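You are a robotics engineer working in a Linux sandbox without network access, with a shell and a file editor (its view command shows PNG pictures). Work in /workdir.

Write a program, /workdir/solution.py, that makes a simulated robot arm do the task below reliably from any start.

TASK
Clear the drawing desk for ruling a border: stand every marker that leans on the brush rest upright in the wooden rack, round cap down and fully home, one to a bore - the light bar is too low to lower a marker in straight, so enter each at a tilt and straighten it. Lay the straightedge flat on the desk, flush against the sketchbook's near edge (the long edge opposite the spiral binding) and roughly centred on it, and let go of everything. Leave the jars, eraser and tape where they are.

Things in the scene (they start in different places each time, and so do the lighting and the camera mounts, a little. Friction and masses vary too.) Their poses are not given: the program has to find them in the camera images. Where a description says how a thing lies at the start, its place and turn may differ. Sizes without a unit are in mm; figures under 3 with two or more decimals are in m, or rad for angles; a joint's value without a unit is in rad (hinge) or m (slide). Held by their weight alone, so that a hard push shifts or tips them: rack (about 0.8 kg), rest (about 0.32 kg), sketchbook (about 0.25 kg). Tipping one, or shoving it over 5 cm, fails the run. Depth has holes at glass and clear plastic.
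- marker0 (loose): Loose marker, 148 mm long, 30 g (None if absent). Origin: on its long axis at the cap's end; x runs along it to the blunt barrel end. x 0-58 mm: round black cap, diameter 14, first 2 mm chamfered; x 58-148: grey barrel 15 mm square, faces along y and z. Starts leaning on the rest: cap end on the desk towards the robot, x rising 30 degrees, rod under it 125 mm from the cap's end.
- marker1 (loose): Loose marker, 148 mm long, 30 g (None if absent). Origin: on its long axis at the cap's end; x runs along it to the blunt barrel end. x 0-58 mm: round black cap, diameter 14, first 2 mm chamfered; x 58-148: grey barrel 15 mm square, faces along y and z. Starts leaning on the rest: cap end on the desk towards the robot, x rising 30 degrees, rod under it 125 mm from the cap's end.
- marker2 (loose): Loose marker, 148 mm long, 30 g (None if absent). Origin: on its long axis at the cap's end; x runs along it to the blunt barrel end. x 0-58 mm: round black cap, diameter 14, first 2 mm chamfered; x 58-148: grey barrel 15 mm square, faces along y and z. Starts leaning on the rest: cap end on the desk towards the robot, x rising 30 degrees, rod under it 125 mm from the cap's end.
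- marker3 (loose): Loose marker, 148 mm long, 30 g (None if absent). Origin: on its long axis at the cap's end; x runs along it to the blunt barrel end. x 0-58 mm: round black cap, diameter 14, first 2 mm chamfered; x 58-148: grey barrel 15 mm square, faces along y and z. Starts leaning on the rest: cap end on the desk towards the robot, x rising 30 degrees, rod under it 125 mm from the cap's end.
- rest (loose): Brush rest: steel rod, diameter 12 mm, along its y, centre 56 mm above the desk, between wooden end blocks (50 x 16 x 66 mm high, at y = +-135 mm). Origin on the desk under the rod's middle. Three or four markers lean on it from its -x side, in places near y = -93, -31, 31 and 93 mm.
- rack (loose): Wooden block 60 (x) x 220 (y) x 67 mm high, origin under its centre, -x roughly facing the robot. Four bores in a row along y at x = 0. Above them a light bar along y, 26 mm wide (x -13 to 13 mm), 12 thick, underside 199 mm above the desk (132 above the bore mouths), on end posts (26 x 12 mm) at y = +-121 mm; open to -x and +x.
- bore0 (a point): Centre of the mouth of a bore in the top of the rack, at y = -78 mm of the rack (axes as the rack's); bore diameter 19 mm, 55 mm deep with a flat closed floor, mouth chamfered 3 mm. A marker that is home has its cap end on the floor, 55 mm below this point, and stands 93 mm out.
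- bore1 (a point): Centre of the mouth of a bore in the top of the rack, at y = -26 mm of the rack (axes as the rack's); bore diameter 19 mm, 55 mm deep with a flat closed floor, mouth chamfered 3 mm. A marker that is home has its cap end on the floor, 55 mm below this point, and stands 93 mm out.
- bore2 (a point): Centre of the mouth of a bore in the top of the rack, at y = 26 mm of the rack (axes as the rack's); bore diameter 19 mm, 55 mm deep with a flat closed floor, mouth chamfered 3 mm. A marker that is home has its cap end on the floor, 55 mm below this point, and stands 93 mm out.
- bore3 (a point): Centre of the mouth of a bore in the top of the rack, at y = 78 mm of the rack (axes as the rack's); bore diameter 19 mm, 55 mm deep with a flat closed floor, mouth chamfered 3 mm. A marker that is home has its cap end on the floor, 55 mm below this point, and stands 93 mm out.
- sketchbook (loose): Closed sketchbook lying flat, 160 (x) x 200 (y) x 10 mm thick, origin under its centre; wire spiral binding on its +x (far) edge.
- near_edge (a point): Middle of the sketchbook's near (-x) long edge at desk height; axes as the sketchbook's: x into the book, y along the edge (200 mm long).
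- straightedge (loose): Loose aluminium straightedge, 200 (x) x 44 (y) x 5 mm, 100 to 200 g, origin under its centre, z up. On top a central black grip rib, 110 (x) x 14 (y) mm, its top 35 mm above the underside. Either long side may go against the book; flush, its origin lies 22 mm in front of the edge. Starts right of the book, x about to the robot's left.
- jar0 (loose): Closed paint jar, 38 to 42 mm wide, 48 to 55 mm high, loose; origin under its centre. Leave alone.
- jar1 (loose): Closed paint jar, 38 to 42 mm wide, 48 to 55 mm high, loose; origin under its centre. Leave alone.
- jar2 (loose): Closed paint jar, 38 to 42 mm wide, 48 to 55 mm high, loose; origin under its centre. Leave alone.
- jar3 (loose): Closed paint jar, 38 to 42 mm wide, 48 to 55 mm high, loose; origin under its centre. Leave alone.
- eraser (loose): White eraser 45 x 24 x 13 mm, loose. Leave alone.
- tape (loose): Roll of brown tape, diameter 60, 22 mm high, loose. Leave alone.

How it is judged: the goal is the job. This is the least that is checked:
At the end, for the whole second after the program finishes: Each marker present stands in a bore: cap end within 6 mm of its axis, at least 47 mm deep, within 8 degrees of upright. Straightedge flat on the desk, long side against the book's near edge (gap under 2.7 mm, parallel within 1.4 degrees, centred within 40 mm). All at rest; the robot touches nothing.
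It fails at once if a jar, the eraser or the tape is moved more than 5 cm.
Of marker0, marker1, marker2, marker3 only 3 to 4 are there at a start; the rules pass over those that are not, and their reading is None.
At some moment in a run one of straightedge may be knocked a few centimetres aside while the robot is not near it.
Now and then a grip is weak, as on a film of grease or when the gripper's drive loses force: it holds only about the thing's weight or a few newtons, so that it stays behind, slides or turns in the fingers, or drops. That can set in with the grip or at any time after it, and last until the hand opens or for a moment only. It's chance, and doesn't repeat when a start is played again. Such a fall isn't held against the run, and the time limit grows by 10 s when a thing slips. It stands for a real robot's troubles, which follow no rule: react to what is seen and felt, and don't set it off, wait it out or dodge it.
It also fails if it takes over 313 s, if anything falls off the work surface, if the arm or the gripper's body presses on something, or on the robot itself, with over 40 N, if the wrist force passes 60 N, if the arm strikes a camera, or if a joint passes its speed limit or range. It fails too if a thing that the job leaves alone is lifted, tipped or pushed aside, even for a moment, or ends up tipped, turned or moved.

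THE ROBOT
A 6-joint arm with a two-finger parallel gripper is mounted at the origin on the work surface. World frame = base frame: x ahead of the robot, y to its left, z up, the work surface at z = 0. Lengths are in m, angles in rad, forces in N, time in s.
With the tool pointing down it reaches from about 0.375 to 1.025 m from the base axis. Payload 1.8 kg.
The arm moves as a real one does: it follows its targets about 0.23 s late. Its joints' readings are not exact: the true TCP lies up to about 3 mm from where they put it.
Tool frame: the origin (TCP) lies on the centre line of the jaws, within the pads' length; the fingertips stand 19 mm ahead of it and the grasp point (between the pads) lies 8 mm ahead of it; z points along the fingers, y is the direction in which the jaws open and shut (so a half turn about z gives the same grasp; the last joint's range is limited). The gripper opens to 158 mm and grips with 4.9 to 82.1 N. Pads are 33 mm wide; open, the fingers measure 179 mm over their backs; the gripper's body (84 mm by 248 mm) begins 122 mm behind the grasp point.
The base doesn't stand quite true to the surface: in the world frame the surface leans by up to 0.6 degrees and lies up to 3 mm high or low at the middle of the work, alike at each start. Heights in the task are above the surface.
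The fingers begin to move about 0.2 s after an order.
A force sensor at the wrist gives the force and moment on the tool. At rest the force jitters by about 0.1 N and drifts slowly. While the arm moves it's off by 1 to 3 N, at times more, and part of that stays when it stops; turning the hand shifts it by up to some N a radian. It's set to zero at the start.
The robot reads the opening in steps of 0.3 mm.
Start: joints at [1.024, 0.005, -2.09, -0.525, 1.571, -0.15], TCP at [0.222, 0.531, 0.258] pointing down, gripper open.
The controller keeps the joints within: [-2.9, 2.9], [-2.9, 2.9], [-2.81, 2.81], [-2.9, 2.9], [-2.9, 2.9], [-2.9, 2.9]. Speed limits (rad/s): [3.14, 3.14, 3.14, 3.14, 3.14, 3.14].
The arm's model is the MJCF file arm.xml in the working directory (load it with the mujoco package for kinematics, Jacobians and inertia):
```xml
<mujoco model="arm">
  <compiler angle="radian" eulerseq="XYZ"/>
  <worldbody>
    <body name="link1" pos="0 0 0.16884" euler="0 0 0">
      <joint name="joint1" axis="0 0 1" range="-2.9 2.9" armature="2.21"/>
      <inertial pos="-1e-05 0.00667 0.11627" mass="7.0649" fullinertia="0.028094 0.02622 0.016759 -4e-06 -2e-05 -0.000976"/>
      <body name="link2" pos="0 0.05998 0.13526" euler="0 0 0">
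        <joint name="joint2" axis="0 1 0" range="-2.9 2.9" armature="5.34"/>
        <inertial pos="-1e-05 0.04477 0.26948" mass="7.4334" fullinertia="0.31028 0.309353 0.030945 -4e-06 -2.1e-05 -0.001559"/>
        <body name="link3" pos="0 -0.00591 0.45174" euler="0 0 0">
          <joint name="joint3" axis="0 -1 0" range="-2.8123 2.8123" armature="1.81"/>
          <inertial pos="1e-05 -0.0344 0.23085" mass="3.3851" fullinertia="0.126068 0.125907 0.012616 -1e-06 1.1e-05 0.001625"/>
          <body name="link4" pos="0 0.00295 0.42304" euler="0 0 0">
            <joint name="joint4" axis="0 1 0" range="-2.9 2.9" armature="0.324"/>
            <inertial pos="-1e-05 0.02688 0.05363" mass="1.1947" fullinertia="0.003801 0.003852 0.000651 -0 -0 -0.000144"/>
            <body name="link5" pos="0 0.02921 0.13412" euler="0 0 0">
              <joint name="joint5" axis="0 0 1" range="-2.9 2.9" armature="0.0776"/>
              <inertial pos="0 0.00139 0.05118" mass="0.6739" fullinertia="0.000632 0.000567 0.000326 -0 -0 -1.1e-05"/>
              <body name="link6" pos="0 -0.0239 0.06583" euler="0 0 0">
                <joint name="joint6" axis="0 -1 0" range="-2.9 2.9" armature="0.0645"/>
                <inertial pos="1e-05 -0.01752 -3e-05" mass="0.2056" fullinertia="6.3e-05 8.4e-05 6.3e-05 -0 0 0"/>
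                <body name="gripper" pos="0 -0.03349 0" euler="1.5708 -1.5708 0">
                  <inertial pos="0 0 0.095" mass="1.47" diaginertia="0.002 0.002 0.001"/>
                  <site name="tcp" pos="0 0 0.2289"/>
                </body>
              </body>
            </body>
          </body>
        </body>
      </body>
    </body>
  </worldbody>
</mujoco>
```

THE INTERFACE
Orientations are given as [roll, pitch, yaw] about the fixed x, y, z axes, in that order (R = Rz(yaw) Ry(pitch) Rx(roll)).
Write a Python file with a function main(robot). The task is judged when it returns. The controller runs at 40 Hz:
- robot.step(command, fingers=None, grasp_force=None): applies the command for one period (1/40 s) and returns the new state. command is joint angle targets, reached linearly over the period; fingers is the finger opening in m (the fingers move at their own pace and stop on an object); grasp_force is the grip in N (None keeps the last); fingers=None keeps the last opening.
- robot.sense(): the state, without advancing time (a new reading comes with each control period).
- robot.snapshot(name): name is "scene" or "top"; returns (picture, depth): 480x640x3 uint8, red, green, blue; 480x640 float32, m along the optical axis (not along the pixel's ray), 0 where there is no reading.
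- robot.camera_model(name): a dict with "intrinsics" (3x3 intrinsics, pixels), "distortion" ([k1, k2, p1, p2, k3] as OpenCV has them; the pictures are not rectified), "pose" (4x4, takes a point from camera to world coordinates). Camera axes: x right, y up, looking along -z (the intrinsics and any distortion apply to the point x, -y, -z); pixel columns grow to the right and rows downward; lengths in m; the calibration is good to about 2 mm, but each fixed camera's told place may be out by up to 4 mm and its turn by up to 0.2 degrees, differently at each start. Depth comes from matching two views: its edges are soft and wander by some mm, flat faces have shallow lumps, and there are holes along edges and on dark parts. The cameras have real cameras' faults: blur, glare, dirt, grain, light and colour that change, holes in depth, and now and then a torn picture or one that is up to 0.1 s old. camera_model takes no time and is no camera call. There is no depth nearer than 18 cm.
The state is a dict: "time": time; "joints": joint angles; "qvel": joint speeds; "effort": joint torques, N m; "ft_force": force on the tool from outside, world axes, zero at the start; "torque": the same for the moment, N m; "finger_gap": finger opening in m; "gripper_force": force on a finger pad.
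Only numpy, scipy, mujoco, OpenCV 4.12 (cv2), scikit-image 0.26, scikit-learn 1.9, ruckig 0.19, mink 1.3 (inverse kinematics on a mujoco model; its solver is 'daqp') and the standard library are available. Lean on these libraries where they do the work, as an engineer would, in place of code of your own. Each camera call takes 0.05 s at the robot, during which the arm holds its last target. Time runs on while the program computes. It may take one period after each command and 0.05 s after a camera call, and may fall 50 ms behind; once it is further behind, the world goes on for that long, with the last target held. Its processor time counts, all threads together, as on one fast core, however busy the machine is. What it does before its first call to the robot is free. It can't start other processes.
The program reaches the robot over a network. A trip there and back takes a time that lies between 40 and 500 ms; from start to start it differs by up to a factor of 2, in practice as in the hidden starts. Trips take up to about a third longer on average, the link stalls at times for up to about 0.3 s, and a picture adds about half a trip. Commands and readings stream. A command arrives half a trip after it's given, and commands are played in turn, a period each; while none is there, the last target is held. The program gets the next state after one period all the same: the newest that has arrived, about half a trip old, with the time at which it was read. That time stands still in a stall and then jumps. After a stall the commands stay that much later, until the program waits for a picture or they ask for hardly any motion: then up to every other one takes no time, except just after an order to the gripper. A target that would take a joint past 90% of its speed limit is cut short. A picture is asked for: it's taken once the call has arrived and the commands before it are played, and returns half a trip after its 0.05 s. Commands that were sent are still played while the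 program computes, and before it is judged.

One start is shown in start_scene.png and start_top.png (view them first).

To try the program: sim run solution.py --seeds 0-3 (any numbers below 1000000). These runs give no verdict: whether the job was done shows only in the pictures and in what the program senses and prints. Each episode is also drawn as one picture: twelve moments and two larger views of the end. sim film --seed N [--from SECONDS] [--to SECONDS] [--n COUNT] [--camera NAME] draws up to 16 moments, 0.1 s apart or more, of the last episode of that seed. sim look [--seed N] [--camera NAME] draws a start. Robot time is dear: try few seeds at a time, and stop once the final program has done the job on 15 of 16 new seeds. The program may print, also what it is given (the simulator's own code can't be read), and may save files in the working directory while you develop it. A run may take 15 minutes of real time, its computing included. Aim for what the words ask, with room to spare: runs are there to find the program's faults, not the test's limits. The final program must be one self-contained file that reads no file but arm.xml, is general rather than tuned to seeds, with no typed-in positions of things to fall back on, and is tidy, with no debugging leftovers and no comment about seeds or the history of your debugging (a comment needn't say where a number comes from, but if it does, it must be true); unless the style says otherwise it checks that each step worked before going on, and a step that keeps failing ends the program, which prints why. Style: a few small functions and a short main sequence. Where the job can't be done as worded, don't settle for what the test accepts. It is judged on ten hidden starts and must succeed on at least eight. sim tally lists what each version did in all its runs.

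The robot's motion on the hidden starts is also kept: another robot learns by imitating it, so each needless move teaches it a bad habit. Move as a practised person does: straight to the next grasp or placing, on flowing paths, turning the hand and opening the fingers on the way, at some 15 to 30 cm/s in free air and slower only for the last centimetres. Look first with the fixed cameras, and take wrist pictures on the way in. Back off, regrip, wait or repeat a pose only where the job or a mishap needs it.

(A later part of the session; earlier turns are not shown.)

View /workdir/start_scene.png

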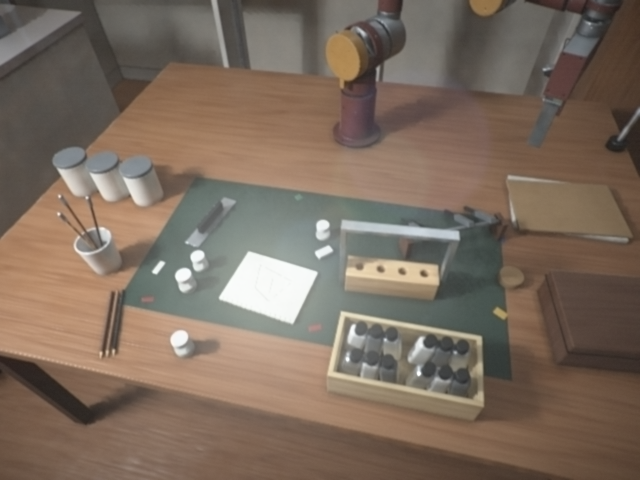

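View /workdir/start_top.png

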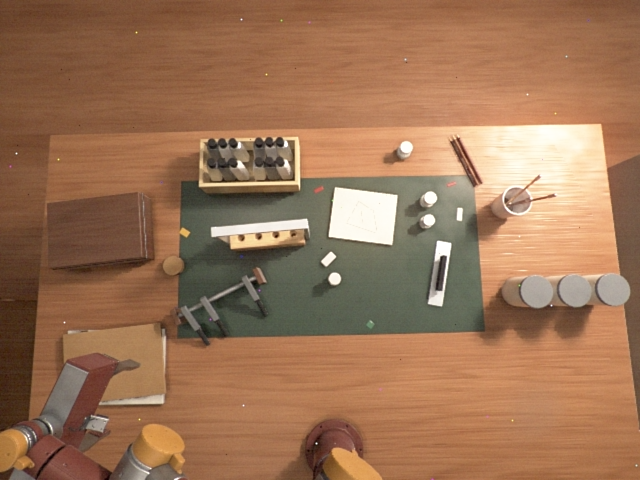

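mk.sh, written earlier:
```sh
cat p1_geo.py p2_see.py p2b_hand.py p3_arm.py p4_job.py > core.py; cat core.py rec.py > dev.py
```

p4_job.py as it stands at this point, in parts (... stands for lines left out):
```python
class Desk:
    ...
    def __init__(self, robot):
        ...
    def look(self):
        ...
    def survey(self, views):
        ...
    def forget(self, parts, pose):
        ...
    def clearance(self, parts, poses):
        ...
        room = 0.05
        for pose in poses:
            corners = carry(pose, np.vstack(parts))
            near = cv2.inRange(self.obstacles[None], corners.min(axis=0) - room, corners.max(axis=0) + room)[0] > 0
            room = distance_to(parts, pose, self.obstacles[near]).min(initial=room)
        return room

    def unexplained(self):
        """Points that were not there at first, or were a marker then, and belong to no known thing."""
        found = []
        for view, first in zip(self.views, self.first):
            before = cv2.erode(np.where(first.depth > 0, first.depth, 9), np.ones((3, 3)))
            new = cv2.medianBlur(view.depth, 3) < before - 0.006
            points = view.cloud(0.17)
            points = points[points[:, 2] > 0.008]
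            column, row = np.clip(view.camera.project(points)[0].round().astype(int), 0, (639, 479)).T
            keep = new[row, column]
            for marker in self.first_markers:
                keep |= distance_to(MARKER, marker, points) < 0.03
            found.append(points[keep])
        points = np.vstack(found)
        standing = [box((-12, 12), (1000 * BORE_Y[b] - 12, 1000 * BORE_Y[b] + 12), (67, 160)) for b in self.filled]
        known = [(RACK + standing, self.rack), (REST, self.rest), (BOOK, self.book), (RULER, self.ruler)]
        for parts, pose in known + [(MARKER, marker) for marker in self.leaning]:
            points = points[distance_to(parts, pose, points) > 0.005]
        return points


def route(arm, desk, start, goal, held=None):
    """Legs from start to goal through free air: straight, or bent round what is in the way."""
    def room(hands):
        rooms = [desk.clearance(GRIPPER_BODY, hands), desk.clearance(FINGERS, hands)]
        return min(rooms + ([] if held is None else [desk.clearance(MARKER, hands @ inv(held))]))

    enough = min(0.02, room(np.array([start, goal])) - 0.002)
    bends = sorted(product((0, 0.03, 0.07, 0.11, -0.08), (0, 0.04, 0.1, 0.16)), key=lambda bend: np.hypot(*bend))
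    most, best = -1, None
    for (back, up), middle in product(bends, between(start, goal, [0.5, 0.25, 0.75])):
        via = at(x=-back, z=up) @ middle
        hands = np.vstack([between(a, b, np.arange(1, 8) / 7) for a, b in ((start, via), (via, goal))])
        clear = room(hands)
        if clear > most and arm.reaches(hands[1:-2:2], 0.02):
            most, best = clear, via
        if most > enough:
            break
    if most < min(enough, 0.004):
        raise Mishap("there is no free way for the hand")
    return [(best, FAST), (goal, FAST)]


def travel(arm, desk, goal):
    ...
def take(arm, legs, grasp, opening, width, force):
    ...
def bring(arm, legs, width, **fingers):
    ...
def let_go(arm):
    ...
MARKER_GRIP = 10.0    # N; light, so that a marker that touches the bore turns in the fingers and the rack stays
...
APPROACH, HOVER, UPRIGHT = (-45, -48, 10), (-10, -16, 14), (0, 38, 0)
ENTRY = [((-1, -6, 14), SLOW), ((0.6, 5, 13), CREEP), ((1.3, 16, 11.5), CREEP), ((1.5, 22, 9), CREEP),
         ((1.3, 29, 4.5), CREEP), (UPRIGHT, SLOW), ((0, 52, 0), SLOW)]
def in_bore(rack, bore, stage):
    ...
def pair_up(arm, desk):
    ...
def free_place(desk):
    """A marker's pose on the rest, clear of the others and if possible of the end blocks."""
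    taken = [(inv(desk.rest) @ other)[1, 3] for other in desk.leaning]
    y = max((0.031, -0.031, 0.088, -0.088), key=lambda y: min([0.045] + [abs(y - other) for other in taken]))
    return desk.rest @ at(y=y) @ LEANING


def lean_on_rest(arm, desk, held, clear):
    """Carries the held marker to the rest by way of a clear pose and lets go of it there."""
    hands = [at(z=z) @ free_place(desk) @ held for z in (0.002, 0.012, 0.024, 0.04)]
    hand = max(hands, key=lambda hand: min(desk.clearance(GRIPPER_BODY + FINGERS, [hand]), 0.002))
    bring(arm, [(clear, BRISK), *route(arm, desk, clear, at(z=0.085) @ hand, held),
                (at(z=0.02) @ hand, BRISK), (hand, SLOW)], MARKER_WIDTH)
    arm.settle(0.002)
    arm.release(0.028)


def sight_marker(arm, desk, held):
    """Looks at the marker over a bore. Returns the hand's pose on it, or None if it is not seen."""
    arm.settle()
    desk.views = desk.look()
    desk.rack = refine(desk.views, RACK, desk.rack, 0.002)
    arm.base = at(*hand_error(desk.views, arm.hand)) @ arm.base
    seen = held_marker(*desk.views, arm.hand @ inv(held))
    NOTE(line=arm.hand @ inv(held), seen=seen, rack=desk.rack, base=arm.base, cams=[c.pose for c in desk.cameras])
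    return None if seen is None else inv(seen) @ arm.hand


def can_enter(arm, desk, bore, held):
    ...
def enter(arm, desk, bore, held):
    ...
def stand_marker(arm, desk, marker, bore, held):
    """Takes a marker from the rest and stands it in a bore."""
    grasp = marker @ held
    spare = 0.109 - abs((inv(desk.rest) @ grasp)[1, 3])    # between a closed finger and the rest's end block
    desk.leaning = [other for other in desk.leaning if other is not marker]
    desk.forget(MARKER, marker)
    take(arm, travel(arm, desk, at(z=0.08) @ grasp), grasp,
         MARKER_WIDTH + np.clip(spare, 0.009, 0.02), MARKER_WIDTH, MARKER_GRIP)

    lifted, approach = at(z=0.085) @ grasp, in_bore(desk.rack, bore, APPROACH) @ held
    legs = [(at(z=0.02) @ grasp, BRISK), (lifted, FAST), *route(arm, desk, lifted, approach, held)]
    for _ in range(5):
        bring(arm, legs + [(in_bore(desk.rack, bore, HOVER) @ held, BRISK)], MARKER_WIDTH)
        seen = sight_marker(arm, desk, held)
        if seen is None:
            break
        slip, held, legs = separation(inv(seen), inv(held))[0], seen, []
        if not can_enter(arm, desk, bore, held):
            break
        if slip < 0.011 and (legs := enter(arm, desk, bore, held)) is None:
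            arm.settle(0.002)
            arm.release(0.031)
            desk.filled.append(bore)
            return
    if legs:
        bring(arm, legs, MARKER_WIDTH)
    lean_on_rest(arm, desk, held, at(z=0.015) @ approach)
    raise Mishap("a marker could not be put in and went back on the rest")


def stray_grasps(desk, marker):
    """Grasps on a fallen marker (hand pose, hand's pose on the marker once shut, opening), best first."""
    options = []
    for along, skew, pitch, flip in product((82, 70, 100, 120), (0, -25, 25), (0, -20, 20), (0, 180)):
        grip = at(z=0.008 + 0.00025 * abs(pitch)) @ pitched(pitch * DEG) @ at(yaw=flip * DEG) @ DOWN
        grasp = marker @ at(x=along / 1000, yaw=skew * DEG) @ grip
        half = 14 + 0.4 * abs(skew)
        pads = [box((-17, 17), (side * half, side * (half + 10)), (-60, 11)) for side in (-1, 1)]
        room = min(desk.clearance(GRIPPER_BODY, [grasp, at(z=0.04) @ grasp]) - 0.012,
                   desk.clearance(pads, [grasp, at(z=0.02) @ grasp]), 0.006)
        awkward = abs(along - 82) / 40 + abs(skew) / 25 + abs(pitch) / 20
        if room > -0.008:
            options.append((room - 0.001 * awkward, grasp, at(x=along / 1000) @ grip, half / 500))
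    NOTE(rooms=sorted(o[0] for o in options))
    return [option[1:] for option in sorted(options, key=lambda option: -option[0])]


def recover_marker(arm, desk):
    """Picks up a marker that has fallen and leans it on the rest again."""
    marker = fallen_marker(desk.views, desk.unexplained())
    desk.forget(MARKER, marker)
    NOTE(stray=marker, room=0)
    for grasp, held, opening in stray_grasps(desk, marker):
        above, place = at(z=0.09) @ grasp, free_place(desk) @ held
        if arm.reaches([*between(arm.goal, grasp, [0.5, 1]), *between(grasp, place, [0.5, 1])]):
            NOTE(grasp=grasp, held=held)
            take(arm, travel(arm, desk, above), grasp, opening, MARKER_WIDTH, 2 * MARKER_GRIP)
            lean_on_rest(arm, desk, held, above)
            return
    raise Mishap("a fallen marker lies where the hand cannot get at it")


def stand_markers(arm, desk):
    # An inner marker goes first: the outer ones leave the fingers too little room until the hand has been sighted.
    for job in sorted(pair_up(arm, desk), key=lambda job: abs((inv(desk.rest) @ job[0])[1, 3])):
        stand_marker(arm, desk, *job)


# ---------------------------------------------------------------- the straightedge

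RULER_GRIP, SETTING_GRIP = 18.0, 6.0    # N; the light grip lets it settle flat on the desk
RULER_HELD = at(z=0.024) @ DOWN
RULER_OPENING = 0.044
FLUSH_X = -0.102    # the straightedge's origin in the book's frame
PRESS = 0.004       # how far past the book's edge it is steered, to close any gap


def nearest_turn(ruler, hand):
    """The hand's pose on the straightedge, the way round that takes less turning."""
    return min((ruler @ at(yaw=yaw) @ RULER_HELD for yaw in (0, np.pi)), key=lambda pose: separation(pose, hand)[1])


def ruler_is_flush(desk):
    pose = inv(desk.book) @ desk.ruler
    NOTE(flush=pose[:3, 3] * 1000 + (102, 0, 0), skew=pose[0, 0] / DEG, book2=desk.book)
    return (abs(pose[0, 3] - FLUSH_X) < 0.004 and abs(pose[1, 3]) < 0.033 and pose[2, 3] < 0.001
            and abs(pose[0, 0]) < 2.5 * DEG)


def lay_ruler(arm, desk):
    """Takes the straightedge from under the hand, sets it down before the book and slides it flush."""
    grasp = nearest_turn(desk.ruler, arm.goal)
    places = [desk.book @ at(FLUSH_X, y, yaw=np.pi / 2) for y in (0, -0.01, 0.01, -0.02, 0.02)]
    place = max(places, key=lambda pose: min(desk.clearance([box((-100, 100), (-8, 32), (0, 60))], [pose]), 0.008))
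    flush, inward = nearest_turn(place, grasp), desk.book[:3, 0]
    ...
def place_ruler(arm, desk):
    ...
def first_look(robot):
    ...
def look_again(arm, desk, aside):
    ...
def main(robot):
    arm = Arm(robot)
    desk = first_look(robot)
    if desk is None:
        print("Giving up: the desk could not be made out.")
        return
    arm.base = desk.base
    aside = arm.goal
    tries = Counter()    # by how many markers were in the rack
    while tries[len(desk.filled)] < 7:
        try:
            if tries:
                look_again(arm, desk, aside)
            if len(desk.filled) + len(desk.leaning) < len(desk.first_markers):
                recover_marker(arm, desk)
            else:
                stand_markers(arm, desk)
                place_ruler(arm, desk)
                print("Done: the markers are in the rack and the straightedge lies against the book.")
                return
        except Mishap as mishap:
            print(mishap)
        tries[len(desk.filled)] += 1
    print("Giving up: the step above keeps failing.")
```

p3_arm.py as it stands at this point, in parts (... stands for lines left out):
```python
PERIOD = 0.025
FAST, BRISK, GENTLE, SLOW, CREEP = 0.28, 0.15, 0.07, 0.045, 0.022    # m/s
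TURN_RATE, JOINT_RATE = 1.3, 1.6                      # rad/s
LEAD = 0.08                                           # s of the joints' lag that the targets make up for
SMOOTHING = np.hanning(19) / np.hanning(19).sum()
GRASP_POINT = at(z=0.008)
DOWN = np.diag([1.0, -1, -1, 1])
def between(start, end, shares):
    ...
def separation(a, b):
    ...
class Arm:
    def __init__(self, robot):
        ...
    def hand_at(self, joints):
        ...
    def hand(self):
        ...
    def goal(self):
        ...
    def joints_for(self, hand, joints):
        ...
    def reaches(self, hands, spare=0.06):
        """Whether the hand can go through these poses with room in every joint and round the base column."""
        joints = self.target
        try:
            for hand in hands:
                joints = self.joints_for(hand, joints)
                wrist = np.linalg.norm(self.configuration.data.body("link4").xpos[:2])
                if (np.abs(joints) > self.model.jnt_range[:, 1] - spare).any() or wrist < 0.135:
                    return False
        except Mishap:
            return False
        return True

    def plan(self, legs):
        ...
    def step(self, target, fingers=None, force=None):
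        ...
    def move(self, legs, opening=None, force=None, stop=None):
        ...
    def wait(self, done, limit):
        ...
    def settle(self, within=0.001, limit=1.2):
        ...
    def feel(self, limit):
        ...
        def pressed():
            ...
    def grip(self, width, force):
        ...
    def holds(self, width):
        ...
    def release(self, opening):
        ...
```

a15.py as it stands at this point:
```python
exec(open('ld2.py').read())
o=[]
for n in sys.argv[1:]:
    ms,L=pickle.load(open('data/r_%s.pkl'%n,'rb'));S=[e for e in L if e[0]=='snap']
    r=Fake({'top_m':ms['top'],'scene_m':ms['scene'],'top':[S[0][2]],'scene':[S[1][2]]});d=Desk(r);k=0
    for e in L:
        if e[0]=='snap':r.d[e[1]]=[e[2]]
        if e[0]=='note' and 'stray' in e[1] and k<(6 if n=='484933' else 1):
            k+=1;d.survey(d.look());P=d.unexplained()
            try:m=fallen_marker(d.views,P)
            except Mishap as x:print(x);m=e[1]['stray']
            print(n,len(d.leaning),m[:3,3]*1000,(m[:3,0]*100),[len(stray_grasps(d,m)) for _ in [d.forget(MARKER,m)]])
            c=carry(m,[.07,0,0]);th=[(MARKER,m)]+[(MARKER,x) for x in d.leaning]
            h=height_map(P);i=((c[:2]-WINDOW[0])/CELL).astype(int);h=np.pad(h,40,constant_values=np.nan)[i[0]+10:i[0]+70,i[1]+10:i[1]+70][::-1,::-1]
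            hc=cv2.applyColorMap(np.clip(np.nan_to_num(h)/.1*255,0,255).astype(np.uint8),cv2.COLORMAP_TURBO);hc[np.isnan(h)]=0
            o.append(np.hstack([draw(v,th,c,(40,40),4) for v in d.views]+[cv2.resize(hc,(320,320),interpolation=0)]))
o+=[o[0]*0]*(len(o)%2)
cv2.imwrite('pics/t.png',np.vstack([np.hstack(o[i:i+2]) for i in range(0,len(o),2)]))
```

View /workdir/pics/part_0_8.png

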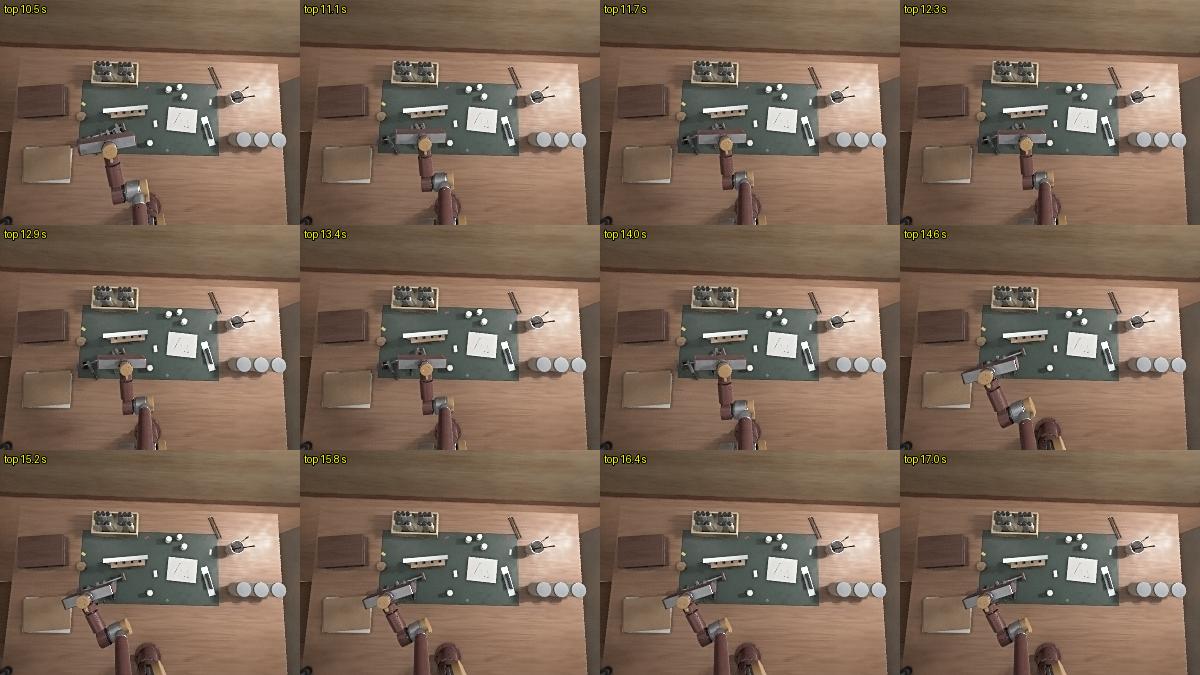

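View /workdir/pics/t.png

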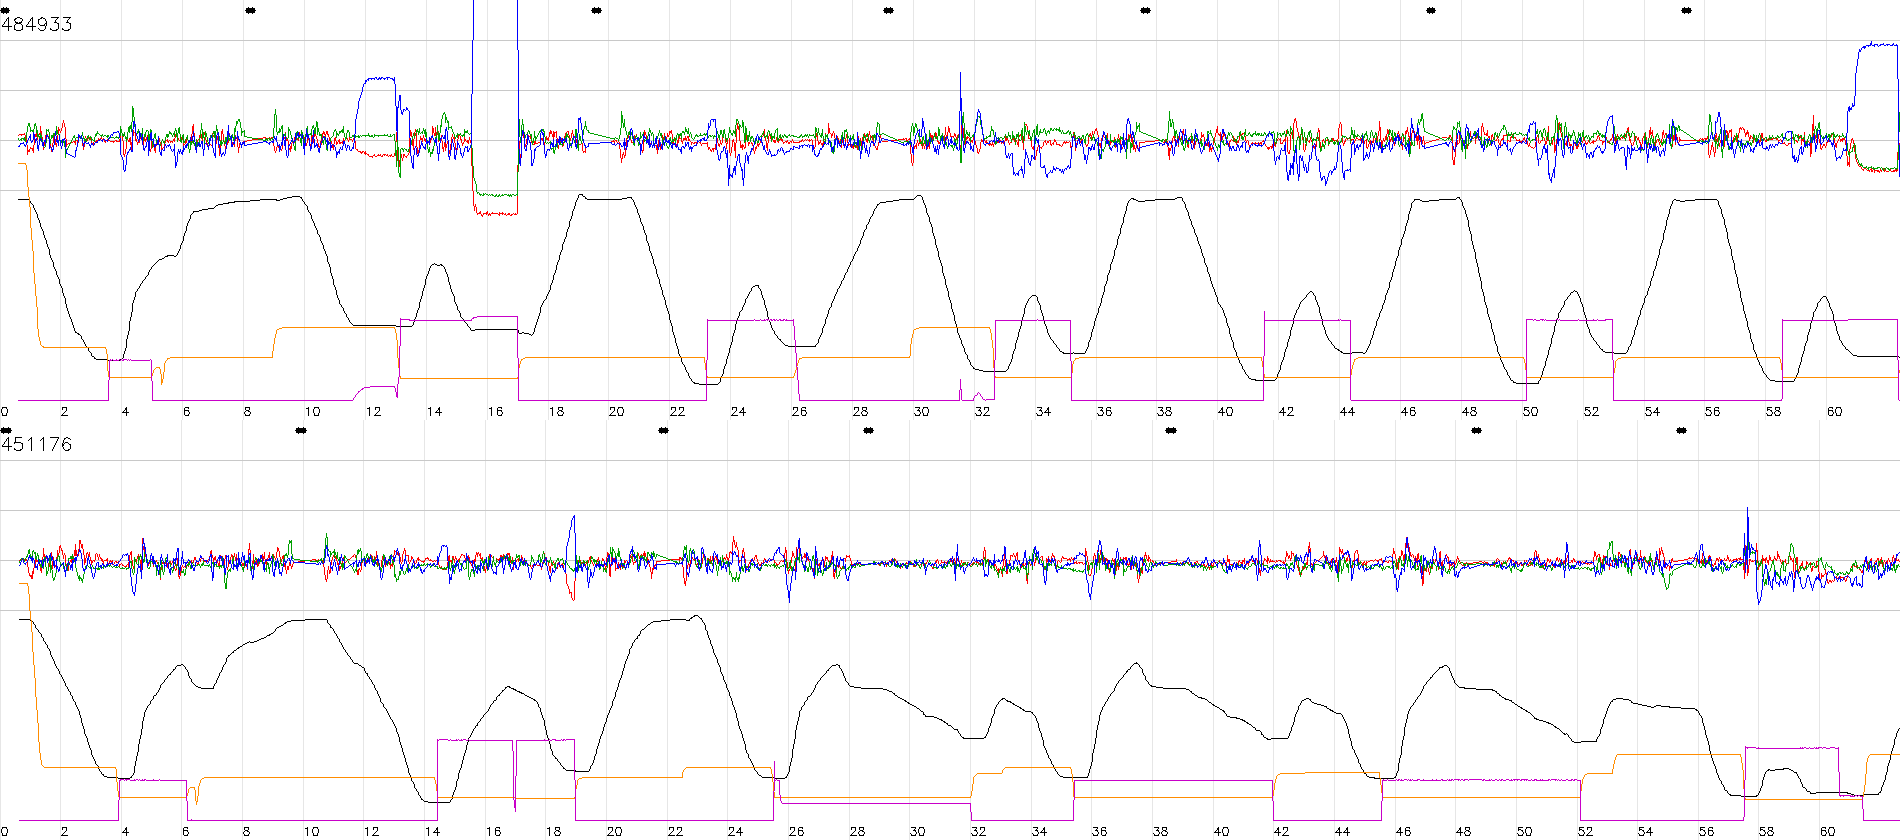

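```bash
cd /workdir; python - <<'E'
s=open('p4_job.py').read()
a=s.index("    def unexplained(");b=s.index("def route(")
s=s[:a]+'''    def unexplained(self):
        """Points that were not there at first, or were a marker then, and belong to no known thing."""
        top, first = self.views[0], self.first[0]
        before = cv2.erode(np.where(first.depth > 0, first.depth, 9), np.ones((3, 3)))
        points = top.cloud(0.19)
        points = points[points[:, 2] > 0.008]
        column, row = np.clip(top.camera.project(points)[0].round().astype(int), 0, (639, 479)).T
        new = (cv2.medianBlur(top.depth, 3) < before - 0.006)[row, column]
        for marker in self.first_markers:
            new |= distance_to(MARKER, marker, points) < 0.04
        points = points[new]
        standing = [box((-12, 12), (1000 * BORE_Y[b] - 12, 1000 * BORE_Y[b] + 12), (67, 160)) for b in self.filled]
        known = [(RACK + standing, self.rack), (REST, self.rest), (BOOK, self.book), (RULER, self.ruler)]
        for parts, pose in known + [(MARKER, marker) for marker in self.leaning]:
            points = points[distance_to(parts, pose, points) > 0.006]
        return points


'''+s[b:]
a=s.index("def lean_on_rest(");b=s.index("def sight_marker(")
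s=s[:a]+'''def lean_on_rest(arm, desk, held, legs):
    """Follows the legs out into free air, carries the held marker on to the rest and lets go of it there."""
    hands = [at(z=z) @ free_place(desk) @ held for z in (0.002, 0.008, 0.016, 0.028)]
    hand = max(hands, key=lambda hand: min(desk.clearance(GRIPPER_BODY + FINGERS, [hand]), 0.001))
    legs = legs + route(arm, desk, legs[-1][0], at(z=0.085) @ hand, held)
    bring(arm, legs + [(at(z=0.015) @ hand, BRISK)], MARKER_WIDTH)
    arm.move([(hand, CREEP)], stop=arm.feel(3.5))
    arm.release(0.028)


'''+s[b:]
s=s.replace('''    if legs:
        bring(arm, legs, MARKER_WIDTH)
    lean_on_rest(arm, desk, held, at(z=0.015) @ approach)
''','''    lean_on_rest(arm, desk, held, legs + [(at(z=0.015) @ approach, BRISK)])
''')
s=s.replace('''    spare = 0.109 - abs((inv(desk.rest) @ grasp)[1, 3])    # between a closed finger and the rest's end block
    desk.leaning = [other for other in desk.leaning if other is not marker]
''','''    desk.leaning = [other for other in desk.leaning if other is not marker]
    # The room between a closed finger's back and the rest's end block or a neighbour.
    spare = min([0.109 - abs((inv(desk.rest) @ grasp)[1, 3])]
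                + [abs((inv(other) @ grasp)[1, 3]) - 0.0255 for other in desk.leaning])
''')
a=s.index("def stray_grasps(");b=s.index("def stand_markers(")
s=s[:a]+'''def stray_grasps(desk, marker):
    """Grasps on a fallen marker, best first: room, the hand's pose, its pose on the marker, the opening.

    A skewed grasp turns the marker as the fingers shut; the grasp point stays so high that they clear the desk.
    """
    options = []
    for along, skew, pitch, flip in product((82, 68, 98, 40, 112), (0, -22, 22, -42, 42),
                                            (0, -18, 18, -35, 35), (0, 180)):
        rise = 0.011 * np.cos(pitch * DEG) + 0.0165 * abs(np.sin(pitch * DEG)) - 0.003
        grip = at(z=rise) @ pitched(pitch * DEG) @ at(yaw=flip * DEG) @ DOWN
        grasp, held = marker @ at(x=along / 1000, yaw=skew * DEG) @ grip, at(x=along / 1000) @ grip
        half = 14 + 0.45 * abs(skew)
        pads = [box((-17, 17), (side * half, side * (half + 10)), (-70, 11)) for side in (-1, 1)]
        room = min(desk.clearance(GRIPPER_BODY, [grasp, at(z=0.04) @ grasp]) - 0.008, 0.006)
        if room > -0.003:
            room = min(room, desk.clearance(pads, [grasp, at(z=0.02) @ grasp]))
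            swept = desk.clearance(MARKER, [grasp @ inv(held)]) if skew else 0.05
            awkward = abs(along - 82) / 30 + abs(skew) / 15 + abs(pitch) / 25 + 4 * (swept < 0.003)
            options.append((room - 0.001 * awkward, grasp, held, half / 500))
    options.sort(key=lambda option: -option[0])
    NOTE(rooms=sorted(o[0] for o in options))
    return [option for option in options if option[0] > -0.014]


def way_up(desk, grasp, held):
    """Legs that lift a fallen marker, drawing it out from under the rod or the light bar if need be."""
    marker = grasp @ inv(held)
    options = []
    for draw in (0, -0.03, 0.03, -0.06, 0.06, -0.09, 0.09):
        drawn = at(*draw * marker[:3, 0] + (0, 0, 0.004)) @ grasp
        hands = np.vstack([between(grasp, drawn, [0.5, 1]), between(drawn, at(z=0.1) @ drawn, np.arange(1, 9) / 8)])
        markers = hands @ inv(held)
        room = min(desk.clearance(MARKER, markers[1:]), desk.clearance(GRIPPER_BODY, hands), 0.006)
        if markers[1, 2, 3] > 0:
            options.append((room - 0.02 * abs(draw), [(drawn, GENTLE), (at(z=0.1) @ drawn, BRISK)]))
    return max(options, key=lambda option: option[0])[1]


def recover_marker(arm, desk):
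    """Leans a fallen marker on the rest again. Returns False if it is better to clear the others away first."""
    marker = fallen_marker(desk.views, desk.unexplained())
    obstacles = desk.obstacles
    desk.forget(MARKER, marker)
    NOTE(stray=marker, room=0)
    on_rack = distance_to(RACK[:1], desk.rack, carry(marker, [(0.074, 0, 0)]))[0] < 0.04
    for room, grasp, held, opening in stray_grasps(desk, marker):
        if room < 0.002 and desk.leaning and not on_rack:
            break
        if arm.reaches([*between(arm.goal, grasp, [0.5, 1]), *between(grasp, free_place(desk) @ held, [0.5, 1])]):
            NOTE(grasp=grasp, held=held)
            take(arm, travel(arm, desk, at(z=0.09) @ grasp), grasp, opening, MARKER_WIDTH, 1.5 * MARKER_GRIP)
            lean_on_rest(arm, desk, held, way_up(desk, grasp, held))
            return True
    desk.obstacles = obstacles
    if not desk.leaning:
        raise Mishap("a fallen marker lies where the hand cannot get at it")
    return False


'''+s[b:]
s=s.replace('''            if len(desk.filled) + len(desk.leaning) < len(desk.first_markers):
                recover_marker(arm, desk)
            else:
                stand_markers(arm, desk)
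                place_ruler(arm, desk)
''','''            fallen = len(desk.filled) + len(desk.leaning) < len(desk.first_markers)
            if not (fallen and recover_marker(arm, desk)):
                stand_markers(arm, desk)
            if not fallen:
                place_ruler(arm, desk)
''').replace("< 2.5 * DEG)","< 3 * DEG)").replace("PRESS = 0.004 ","PRESS = 0.0035")
open('p4_job.py','w').write(s)
s=open('p3_arm.py').read()
s=s.replace('''                wrist = np.linalg.norm(self.configuration.data.body("link4").xpos[:2])
                if (np.abs(joints) > self.model.jnt_range[:, 1] - spare).any() or wrist < 0.135:
''','''                x, y, z = self.configuration.data.body("link4").xpos
                if (np.abs(joints) > self.model.jnt_range[:, 1] - spare).any() or np.hypot(x, y) < 0.135 or z < 0.1:
''').replace("with room in every joint and round the base column.","with room in every joint and round the wrist.")
open('p3_arm.py','w').write(s)
s=open('a15.py').read().replace("[len(stray_grasps(d,m)) for _ in [d.forget(MARKER,m)]])","end='');d.forget(MARKER,m);t=time.process_time();G=stray_grasps(d,m);print(len(G),time.process_time()-t,[(round(g[0]*1e3,1),g[2][:3,3]*1e3,g[1][:3,2]*100,g[3],(way_up(d,g[1],g[2])[0][0]-g[1])[:3,3]*1e3) for g in G[:1]])")
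open('a15.py','w').write(s)
E
sh mk.sh; python a15.py 490922 451176 484933
```

View /workdir/pics/t.png

```text
490922 2 [533.5  49.1   7.5] [ 18.1 -98.3   0. ]4 0.0865915730000002 [(np.float64(-12.6), array([98. ,  0. , 15.5]), array([ 45.5, -35. , -81.9]), 0.06580000000000001, array([0., 0., 4.]))]
451176 2 [636.5  87.8   7.5] [-99.7  -8.2   0. ]143 0.13440889199999972 [(6.0, array([82.,  0.,  8.]), array([   0.,    0., -100.]), 0.028, array([0., 0., 4.]))]
484933 3 [415.3 168.    6.8] [74.7 31.3 58.6]250 0.1446288339999997 [(np.float64(-2.9), array([112. ,   0. ,  15.5]), array([ 12.6, -16.9, -97.8]), 0.047799999999999995, array([0., 0., 4.]))]
484933 3 [345.4 229.2   7.5] [100.    1.1   0. ]182 0.1322530000000004 [(5.5, array([98.,  0.,  8.]), array([   0.,    0., -100.]), 0.028, array([-30. ,  -0.3,   4. ]))]
484933 2 [352.1 265.5   1.8] [68.5 69.8 20.9]237 0.14565901599999975 [(3.2, array([40. ,  0. , 15.5]), array([ 52.9,  50.6, -68.1]), 0.028, array([0., 0., 4.]))]
484933 0 [376.3 180.3   7.5] [99.  14.3  0. ]161 0.15581251899999948 [(6.0, array([82.,  0.,  8.]), array([   0.,    0., -100.]), 0.028, array([-59.4,  -8.6,   4. ]))]
484933 0 [299.8 367.    7.5] [99.8  6.3  0. ]235 0.15459163000000054 [(6.0, array([82.,  0.,  8.]), array([   0.,    0., -100.]), 0.028, array([-29.9,  -1.9,   4. ]))]
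484933 0 [323.5 251.3   7.5] [77.6 63.   0. ]240 0.15956369100000067 [(5.0, array([112.,   0.,   8.]), array([   0.,    0., -100.]), 0.028, array([0., 0., 4.]))]
```

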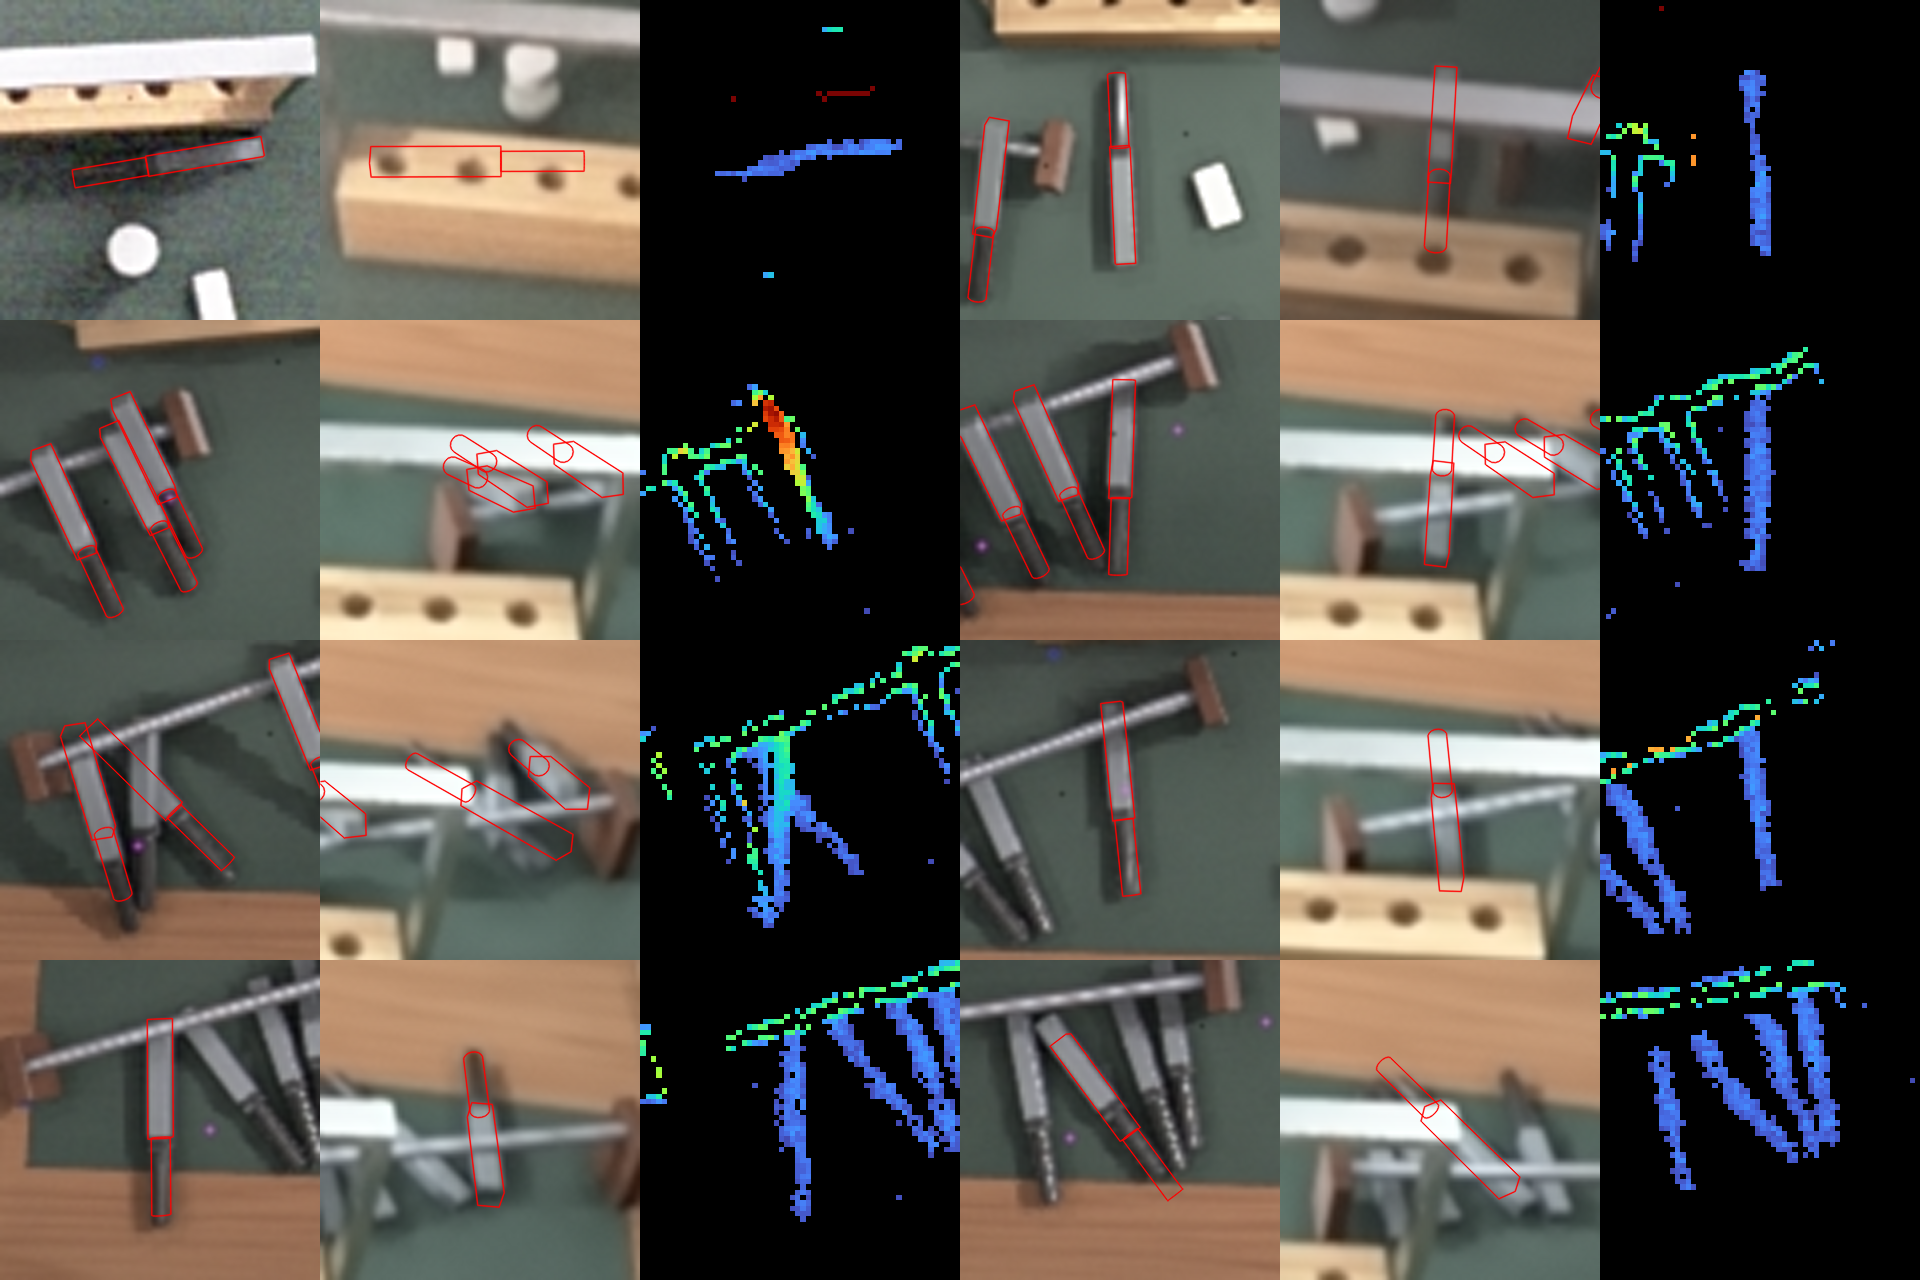

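```bash
cd /workdir; python - <<'E'
s=open('p4_job.py').read()
s=s.replace("return desk.rest @ at(y=y) @ LEANING","return desk.rest @ at(y=y) @ LEANING @ at(x=0.004)")
s=s.replace('''        if room > -0.003:
            room = min(room, desk.clearance(pads, [grasp, at(z=0.02) @ grasp]))
''','''        room = min(room, desk.clearance(pads, [grasp, at(z=0.02) @ grasp]))
        if room > -0.003:
''').replace("    return [option for option in options if option[0] > -0.014]","    return options")
open('p4_job.py','w').write(s)
E
sh mk.sh; mv data/r_* data/old; sed 's/INJECT=None/INJECT=((2,),(1.2,2.6),(10,),0.022)/' dev.py > inj.py;  sed 's/INJECT=None/INJECT=((1,3),(1.8,4.5),(2,3),0.0156)/' dev.py > inj2.py; sim run inj.py --seeds 8-11 | grep -v drawn; sim run inj2.py --seeds 12-15 | grep -v drawn
```

```text
seed 8: ran (78.56 s, 1.98 s of it while the program computed)
  peaks (forces smoothed over 0.04 s; joint_speed as a share of its limit): {'wrist_N': 3.47, 'joint_speed': 0.52}
  printed:
    data/r_484933.pkl
     t6.5 slip [-1.03  0.24  3.04  0.09] solid 0.70 [70 64 70 45 44 73 49]
    inject in 1.4 10
    what the hand carried slipped out of the fingers
     t18.2 stray [0.46 0.11 0.  ] [ 0.87 -0.03  0.49] 0
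      rooms 201 [5.53 6.   6.  ]
      grasp [82.  0.  8.] [ 0.49  0.03 -0.87]
     t35.4 slip [ 2.55 -0.41  1.56  0.05] solid 0.71 [77 62 66 47 36 70 44]
     t45.7 slip [-4.44 -2.01 -1.03 -0.  ] solid 0.67 [66 53 60 39 48 76 65]
    what the hand carried slipped out of the fingers
     t62.9 slip [-5.9  -1.21  1.37 -0.35] solid 0.63 [50 66 54 48 49 74 57]
     t69.7 flush [  58.82 -157.64    0.  ] 53.15 book moved []
     t76.8 flush [-0.57  0.99  0.  ] 0.07 book moved [array([ 2.54, -3.32])]
    Done: the markers are in the rack and the straightedge lies against the book.
seed 9: ran (76.9 s, 2.6 s of it while the program computed)
  peaks (forces smoothed over 0.04 s; joint_speed as a share of its limit): {'wrist_N': 12.14, 'joint_speed': 0.51}
  printed:
    data/r_462123.pkl
     t6.3 slip [-1.38  0.79  1.69  0.09] solid 0.70 [71 68 72 69 60 25 57]
    inject in 1.875 10
    what the hand carried slipped out of the fingers
     t18.4 stray [0.63 0.12 0.01] [ 0.11 -0.99  0.  ] 0
      rooms 6 [-5.04 -4.39 -3.55]
     t24.7 slip [-1.82 -0.15 -0.53 -0.05] solid 0.71 [75 69 67 64 60 68 68]
     t31.3 stray [0.62 0.13 0.01] [ 0.16 -0.99  0.  ] 0
      rooms 7 [-6.14 -6.05 -5.45]
      grasp [40.    0.   15.47] [ 0.31  0.48 -0.82]
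    what the hand carried slipped out of the fingers
     t39.7 stray [0.63 0.12 0.01] [-0.23 -0.97  0.  ] 0
      rooms 19 [-1.52 -1.33 -0.87]
      grasp [82.    0.   15.47] [ 0.33  0.47 -0.82]
     t57.7 slip [-1.41  0.05  1.16  0.04] solid 0.67 [78 67 68 68 67 39 57]
    a marker caught at 7 mm on its way into a bore
     t60.6 slip [ 0.75 -0.48 -1.31  0.02] solid 0.66 [74 66 65 69 66 31 26]
     t67.6 flush [ 139.51 -335.01    0.  ] 53.89 book moved []
     t75.1 flush [-1.04 -1.5   0.  ] -0.78 book moved [array([ 4.68, -1.08])]
    Done: the markers are in the rack and the straightedge lies against the book.
seed 10: ran (68.84 s, 1.58 s of it while the program computed)
  peaks (forces smoothed over 0.04 s; joint_speed as a share of its limit): {'wrist_N': 13.97, 'joint_speed': 0.51}
  printed:
    data/r_489734.pkl
     t7.2 slip [-3.01  0.52 -0.47 -0.39] solid 0.72 [34 68 70 65 29 78 60]
    inject in 1.225 10
    what the hand carried slipped out of the fingers
     t25.4 slip [ 40.32   0.28  -7.21 -22.66] solid 0.32 [59 17 -6 41 59 74 74]
    a marker could not be put in and went back on the rest
     t39.2 slip [ 3.48 -0.   -0.31  0.46] solid 0.73 [67 38 43 18 35 75 55]
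    a marker caught at 8 mm on its way into a bore
     t42.6 slip [ 4.08  0.09 -2.12  0.13] solid 0.73 [63 51 38 47 35 80 64]
     t52.7 slip [-2.64 -0.47 -0.61 -0.22] solid 0.73 [54 59 59 55 38 76 63]
     t59.9 flush [   4.73 -235.79    0.  ] 55.63 book moved []
     t67.1 flush [-0.11 -1.43  0.  ] -0.22 book moved [array([ 2.61, -0.18])]
    Done: the markers are in the rack and the straightedge lies against the book.
seed 11: ran (77.4 s, 2.19 s of it while the program computed)
  peaks (forces smoothed over 0.04 s; joint_speed as a share of its limit): {'wrist_N': 6.11, 'joint_speed': 0.52}
  printed:
    data/r_461131.pkl
    what the hand carried slipped out of the fingers
    inject in 1.625 10
    what the hand carried slipped out of the fingers
     t16.2 stray [0.57 0.17 0.06] [ 0.95 -0.29  0.11] 0
      rooms 76 [4.81 4.81 5.53]
      grasp [68.  0.  8.] [ 0.1  -0.03 -0.99]
     t33.8 slip [15.83 -1.5  -3.13  2.7 ] solid 0.67 [76 48 38 59 62 25 57]
     t35.4 slip [ 0.5   1.2  -0.73  0.26] solid 0.67 [63 67 69 70 60 11 53]
    a marker caught at 4 mm on its way into a bore
     t38.0 slip [ 0.25 -0.1  -0.6   0.09] solid 0.67 [66 67 68 71 57 27 39]
     t47.8 slip [-0.87 -0.61  0.36 -0.31] solid 0.66 [64 72 57 55 50 12 37]
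    a marker caught at 24 mm on its way into a bore
     t51.7 slip [-0.1   1.03 -0.44 -0.45] solid 0.69 [70 59 55 57 51 22 45]
     t61.6 slip [-2.84  0.41  0.93 -0.2 ] solid 0.67 [65 68 72 64 57  1 17]
     t68.1 flush [ 136.46 -138.11    0.  ] 57.06 book moved []
     t75.7 flush [-2.08 -4.87  0.  ] -0.15 book moved [array([4.32, 0.55])]
    Done: the markers are in the rack and the straightedge lies against the book.
4 run
seed 12: ran (55.5 s, 1.11 s of it while the program computed)
  peaks (forces smoothed over 0.04 s; joint_speed as a share of its limit): {'wrist_N': 4.1, 'joint_speed': 0.51}
  printed:
    data/r_473567.pkl
    inject in 3.025 2
     t6.5 slip [-15.73   0.44   5.16  -0.21] solid 0.67 [ 7 64 60 39 55 79 72]
     t7.6 slip [-0.1   1.1   0.46 -0.02] solid 0.70 [61 45 50 -6 46 79 75]
     t17.9 slip [-0.25  0.08  0.34 -0.04] solid 0.71 [64 46 43 36 55 81 74]
    inject in 2.825 3
     t27.7 slip [-13.09   0.49   3.48   0.31] solid 0.72 [ 8 72 66 70 48 74 68]
     t28.7 slip [-1.31  1.5   1.91  0.18] solid 0.70 [69 62 57 71 58 81 68]
     t39.0 slip [-1.18  1.99 -0.76 -0.11] solid 0.72 [68 53 56 54 46 83 69]
     t46.3 flush [-129.52 -362.31    0.  ] 57.13 book moved []
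     t53.7 flush [  0.51 -18.32   0.  ] 0.4 book moved [array([3.55, 0.21])]
    Done: the markers are in the rack and the straightedge lies against the book.
seed 13: ran (76.54 s, 1.56 s of it while the program computed)
  peaks (forces smoothed over 0.04 s; joint_speed as a share of its limit): {'wrist_N': 11.18, 'joint_speed': 0.51}
  printed:
    data/r_487350.pkl
    inject in 1.875 3
     t7.5 slip [-22.32   0.65   0.49 -14.23] solid 0.66 [65 64 70 61 63 64 70]
    a marker could not be put in and went back on the rest
     t21.0 slip [ 3.4  -0.2  -0.46  0.26] solid 0.69 [76 43 42 55 52 66 70]
    a marker caught at 8 mm on its way into a bore
     t24.7 slip [ 0.07 -0.07 -0.27 -0.3 ] solid 0.65 [67 46 47 64 61 62 59]
    inject in 2.8 3
     t34.5 slip [-14.05  -0.24   5.42   0.08] solid 0.66 [30 75 72 60 61 68 65]
     t36.0 slip [-0.43  0.14  1.02  0.12] solid 0.69 [74 58 42 63 58 60 67]
    a marker caught at 6 mm on its way into a bore
     t39.6 slip [0.91 0.57 0.19 0.52] solid 0.67 [75 57 49 67 54 51 59]
     t49.6 slip [-1.06 -0.38  0.76  0.2 ] solid 0.69 [74 59 65 67 57 56 54]
     t59.5 slip [ 0.3  -0.09  0.12 -0.52] solid 0.69 [76 60 44 72 50 77 58]
     t67.0 flush [ 159.65 -278.16    0.  ] 56.87 book moved []
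     t74.8 flush [ 1.51 -0.3   0.  ] -1.36 book moved [array([ 3.97, -1.47])]
    Done: the markers are in the rack and the straightedge lies against the book.
seed 14: ran (55.54 s, 1.31 s of it while the program computed)
  peaks (forces smoothed over 0.04 s; joint_speed as a share of its limit): {'wrist_N': 9.3, 'joint_speed': 0.51}
  printed:
    data/r_484404.pkl
    inject in 2.65 2
     t6.9 slip [-11.25   0.6    3.38   0.05] solid 0.67 [29 78 77 66 68 78 76]
     t8.2 slip [ 1.5  -1.37  1.05 -0.17] solid 0.63 [77 83 65 70 64 76 75]
    what the hand carried slipped out of the fingers
    inject in 3.825 3
     t25.9 slip [-1.56  0.93  1.23 -0.09] solid 0.68 [77 66 66 63 57 63 46]
    a marker caught at -11 mm on its way into a bore
     t27.9 slip [-19.89  -0.68   2.07   4.75] solid 0.67 [58 76 78 64 66 76 77]
     t29.2 slip [-1.85 -0.05  1.29  0.  ] solid 0.67 [73 65 67 64 62 68 72]
     t39.3 slip [-0.94 -0.93  1.66 -0.03] solid 0.64 [73 65 68 66 62 62 71]
     t46.1 flush [   0.33 -197.57    0.  ] 57.29 book moved []
     t53.8 flush [-2.36 -3.65  0.  ] -0.58 book moved [array([ 5.65, -1.98])]
    Done: the markers are in the rack and the straightedge lies against the book.
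seed 15: ran (75.17 s, 1.47 s of it while the program computed)
  peaks (forces smoothed over 0.04 s; joint_speed as a share of its limit): {'wrist_N': 10.13, 'joint_speed': 0.52}
  printed:
    data/r_459345.pkl
    inject in 2.825 3
     t6.8 slip [-13.64   1.48   4.79   0.05] solid 0.66 [13 41 59 59 55 56 75]
     t7.8 slip [-1.27  0.46  1.24 -0.25] solid 0.69 [56 41 58 61 56 67 73]
    a marker caught at 3 mm on its way into a bore
     t10.8 slip [ 0.78 -0.2  -0.04 -0.33] solid 0.65 [58 38 59 60 54 65 68]
     t20.9 slip [-0.26  1.12 -0.9  -0.27] solid 0.73 [54 40 55 68 51 72 76]
    inject in 4.1 2
     t31.0 slip [-0.47 -0.73  0.02 -0.1 ] solid 0.70 [53 45 50 55 52 68 68]
    a marker caught at 13 mm on its way into a bore
     t34.6 slip [-14.34   0.07   3.19   0.44] solid 0.67 [-4 41 58 48 56 54 67]
     t36.1 slip [-1.6   1.37 -0.68  0.77] solid 0.68 [21 46 52 53 52 58 74]
    a marker caught at 3 mm on its way into a bore
     t39.0 slip [-0.54  0.19  0.48 -0.01] solid 0.68 [47 43 48 52 52 62 69]
     t49.3 slip [-1.97  0.42 -1.23 -0.12] solid 0.76 [53 48 54 65 52 76 72]
     t56.3 flush [ -60.84 -208.34    0.  ] 57.03 book moved []
    straightedge: what the hand carried slipped out of the fingers
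     t60.8 flush [ -59.92 -206.48    0.  ] 57.08 book moved [array([-0.05, -0.22])]
    straightedge: what the hand carried slipped out of the fingers
     t65.6 flush [ -62.41 -204.78    0.  ] 57.11 book moved [array([0., 0.])]
     t73.3 flush [-2.77  0.07  0.  ] 2.26 book moved [array([ 5.75, -0.58])]
    Done: the markers are in the rack and the straightedge lies against the book.
4 run
```

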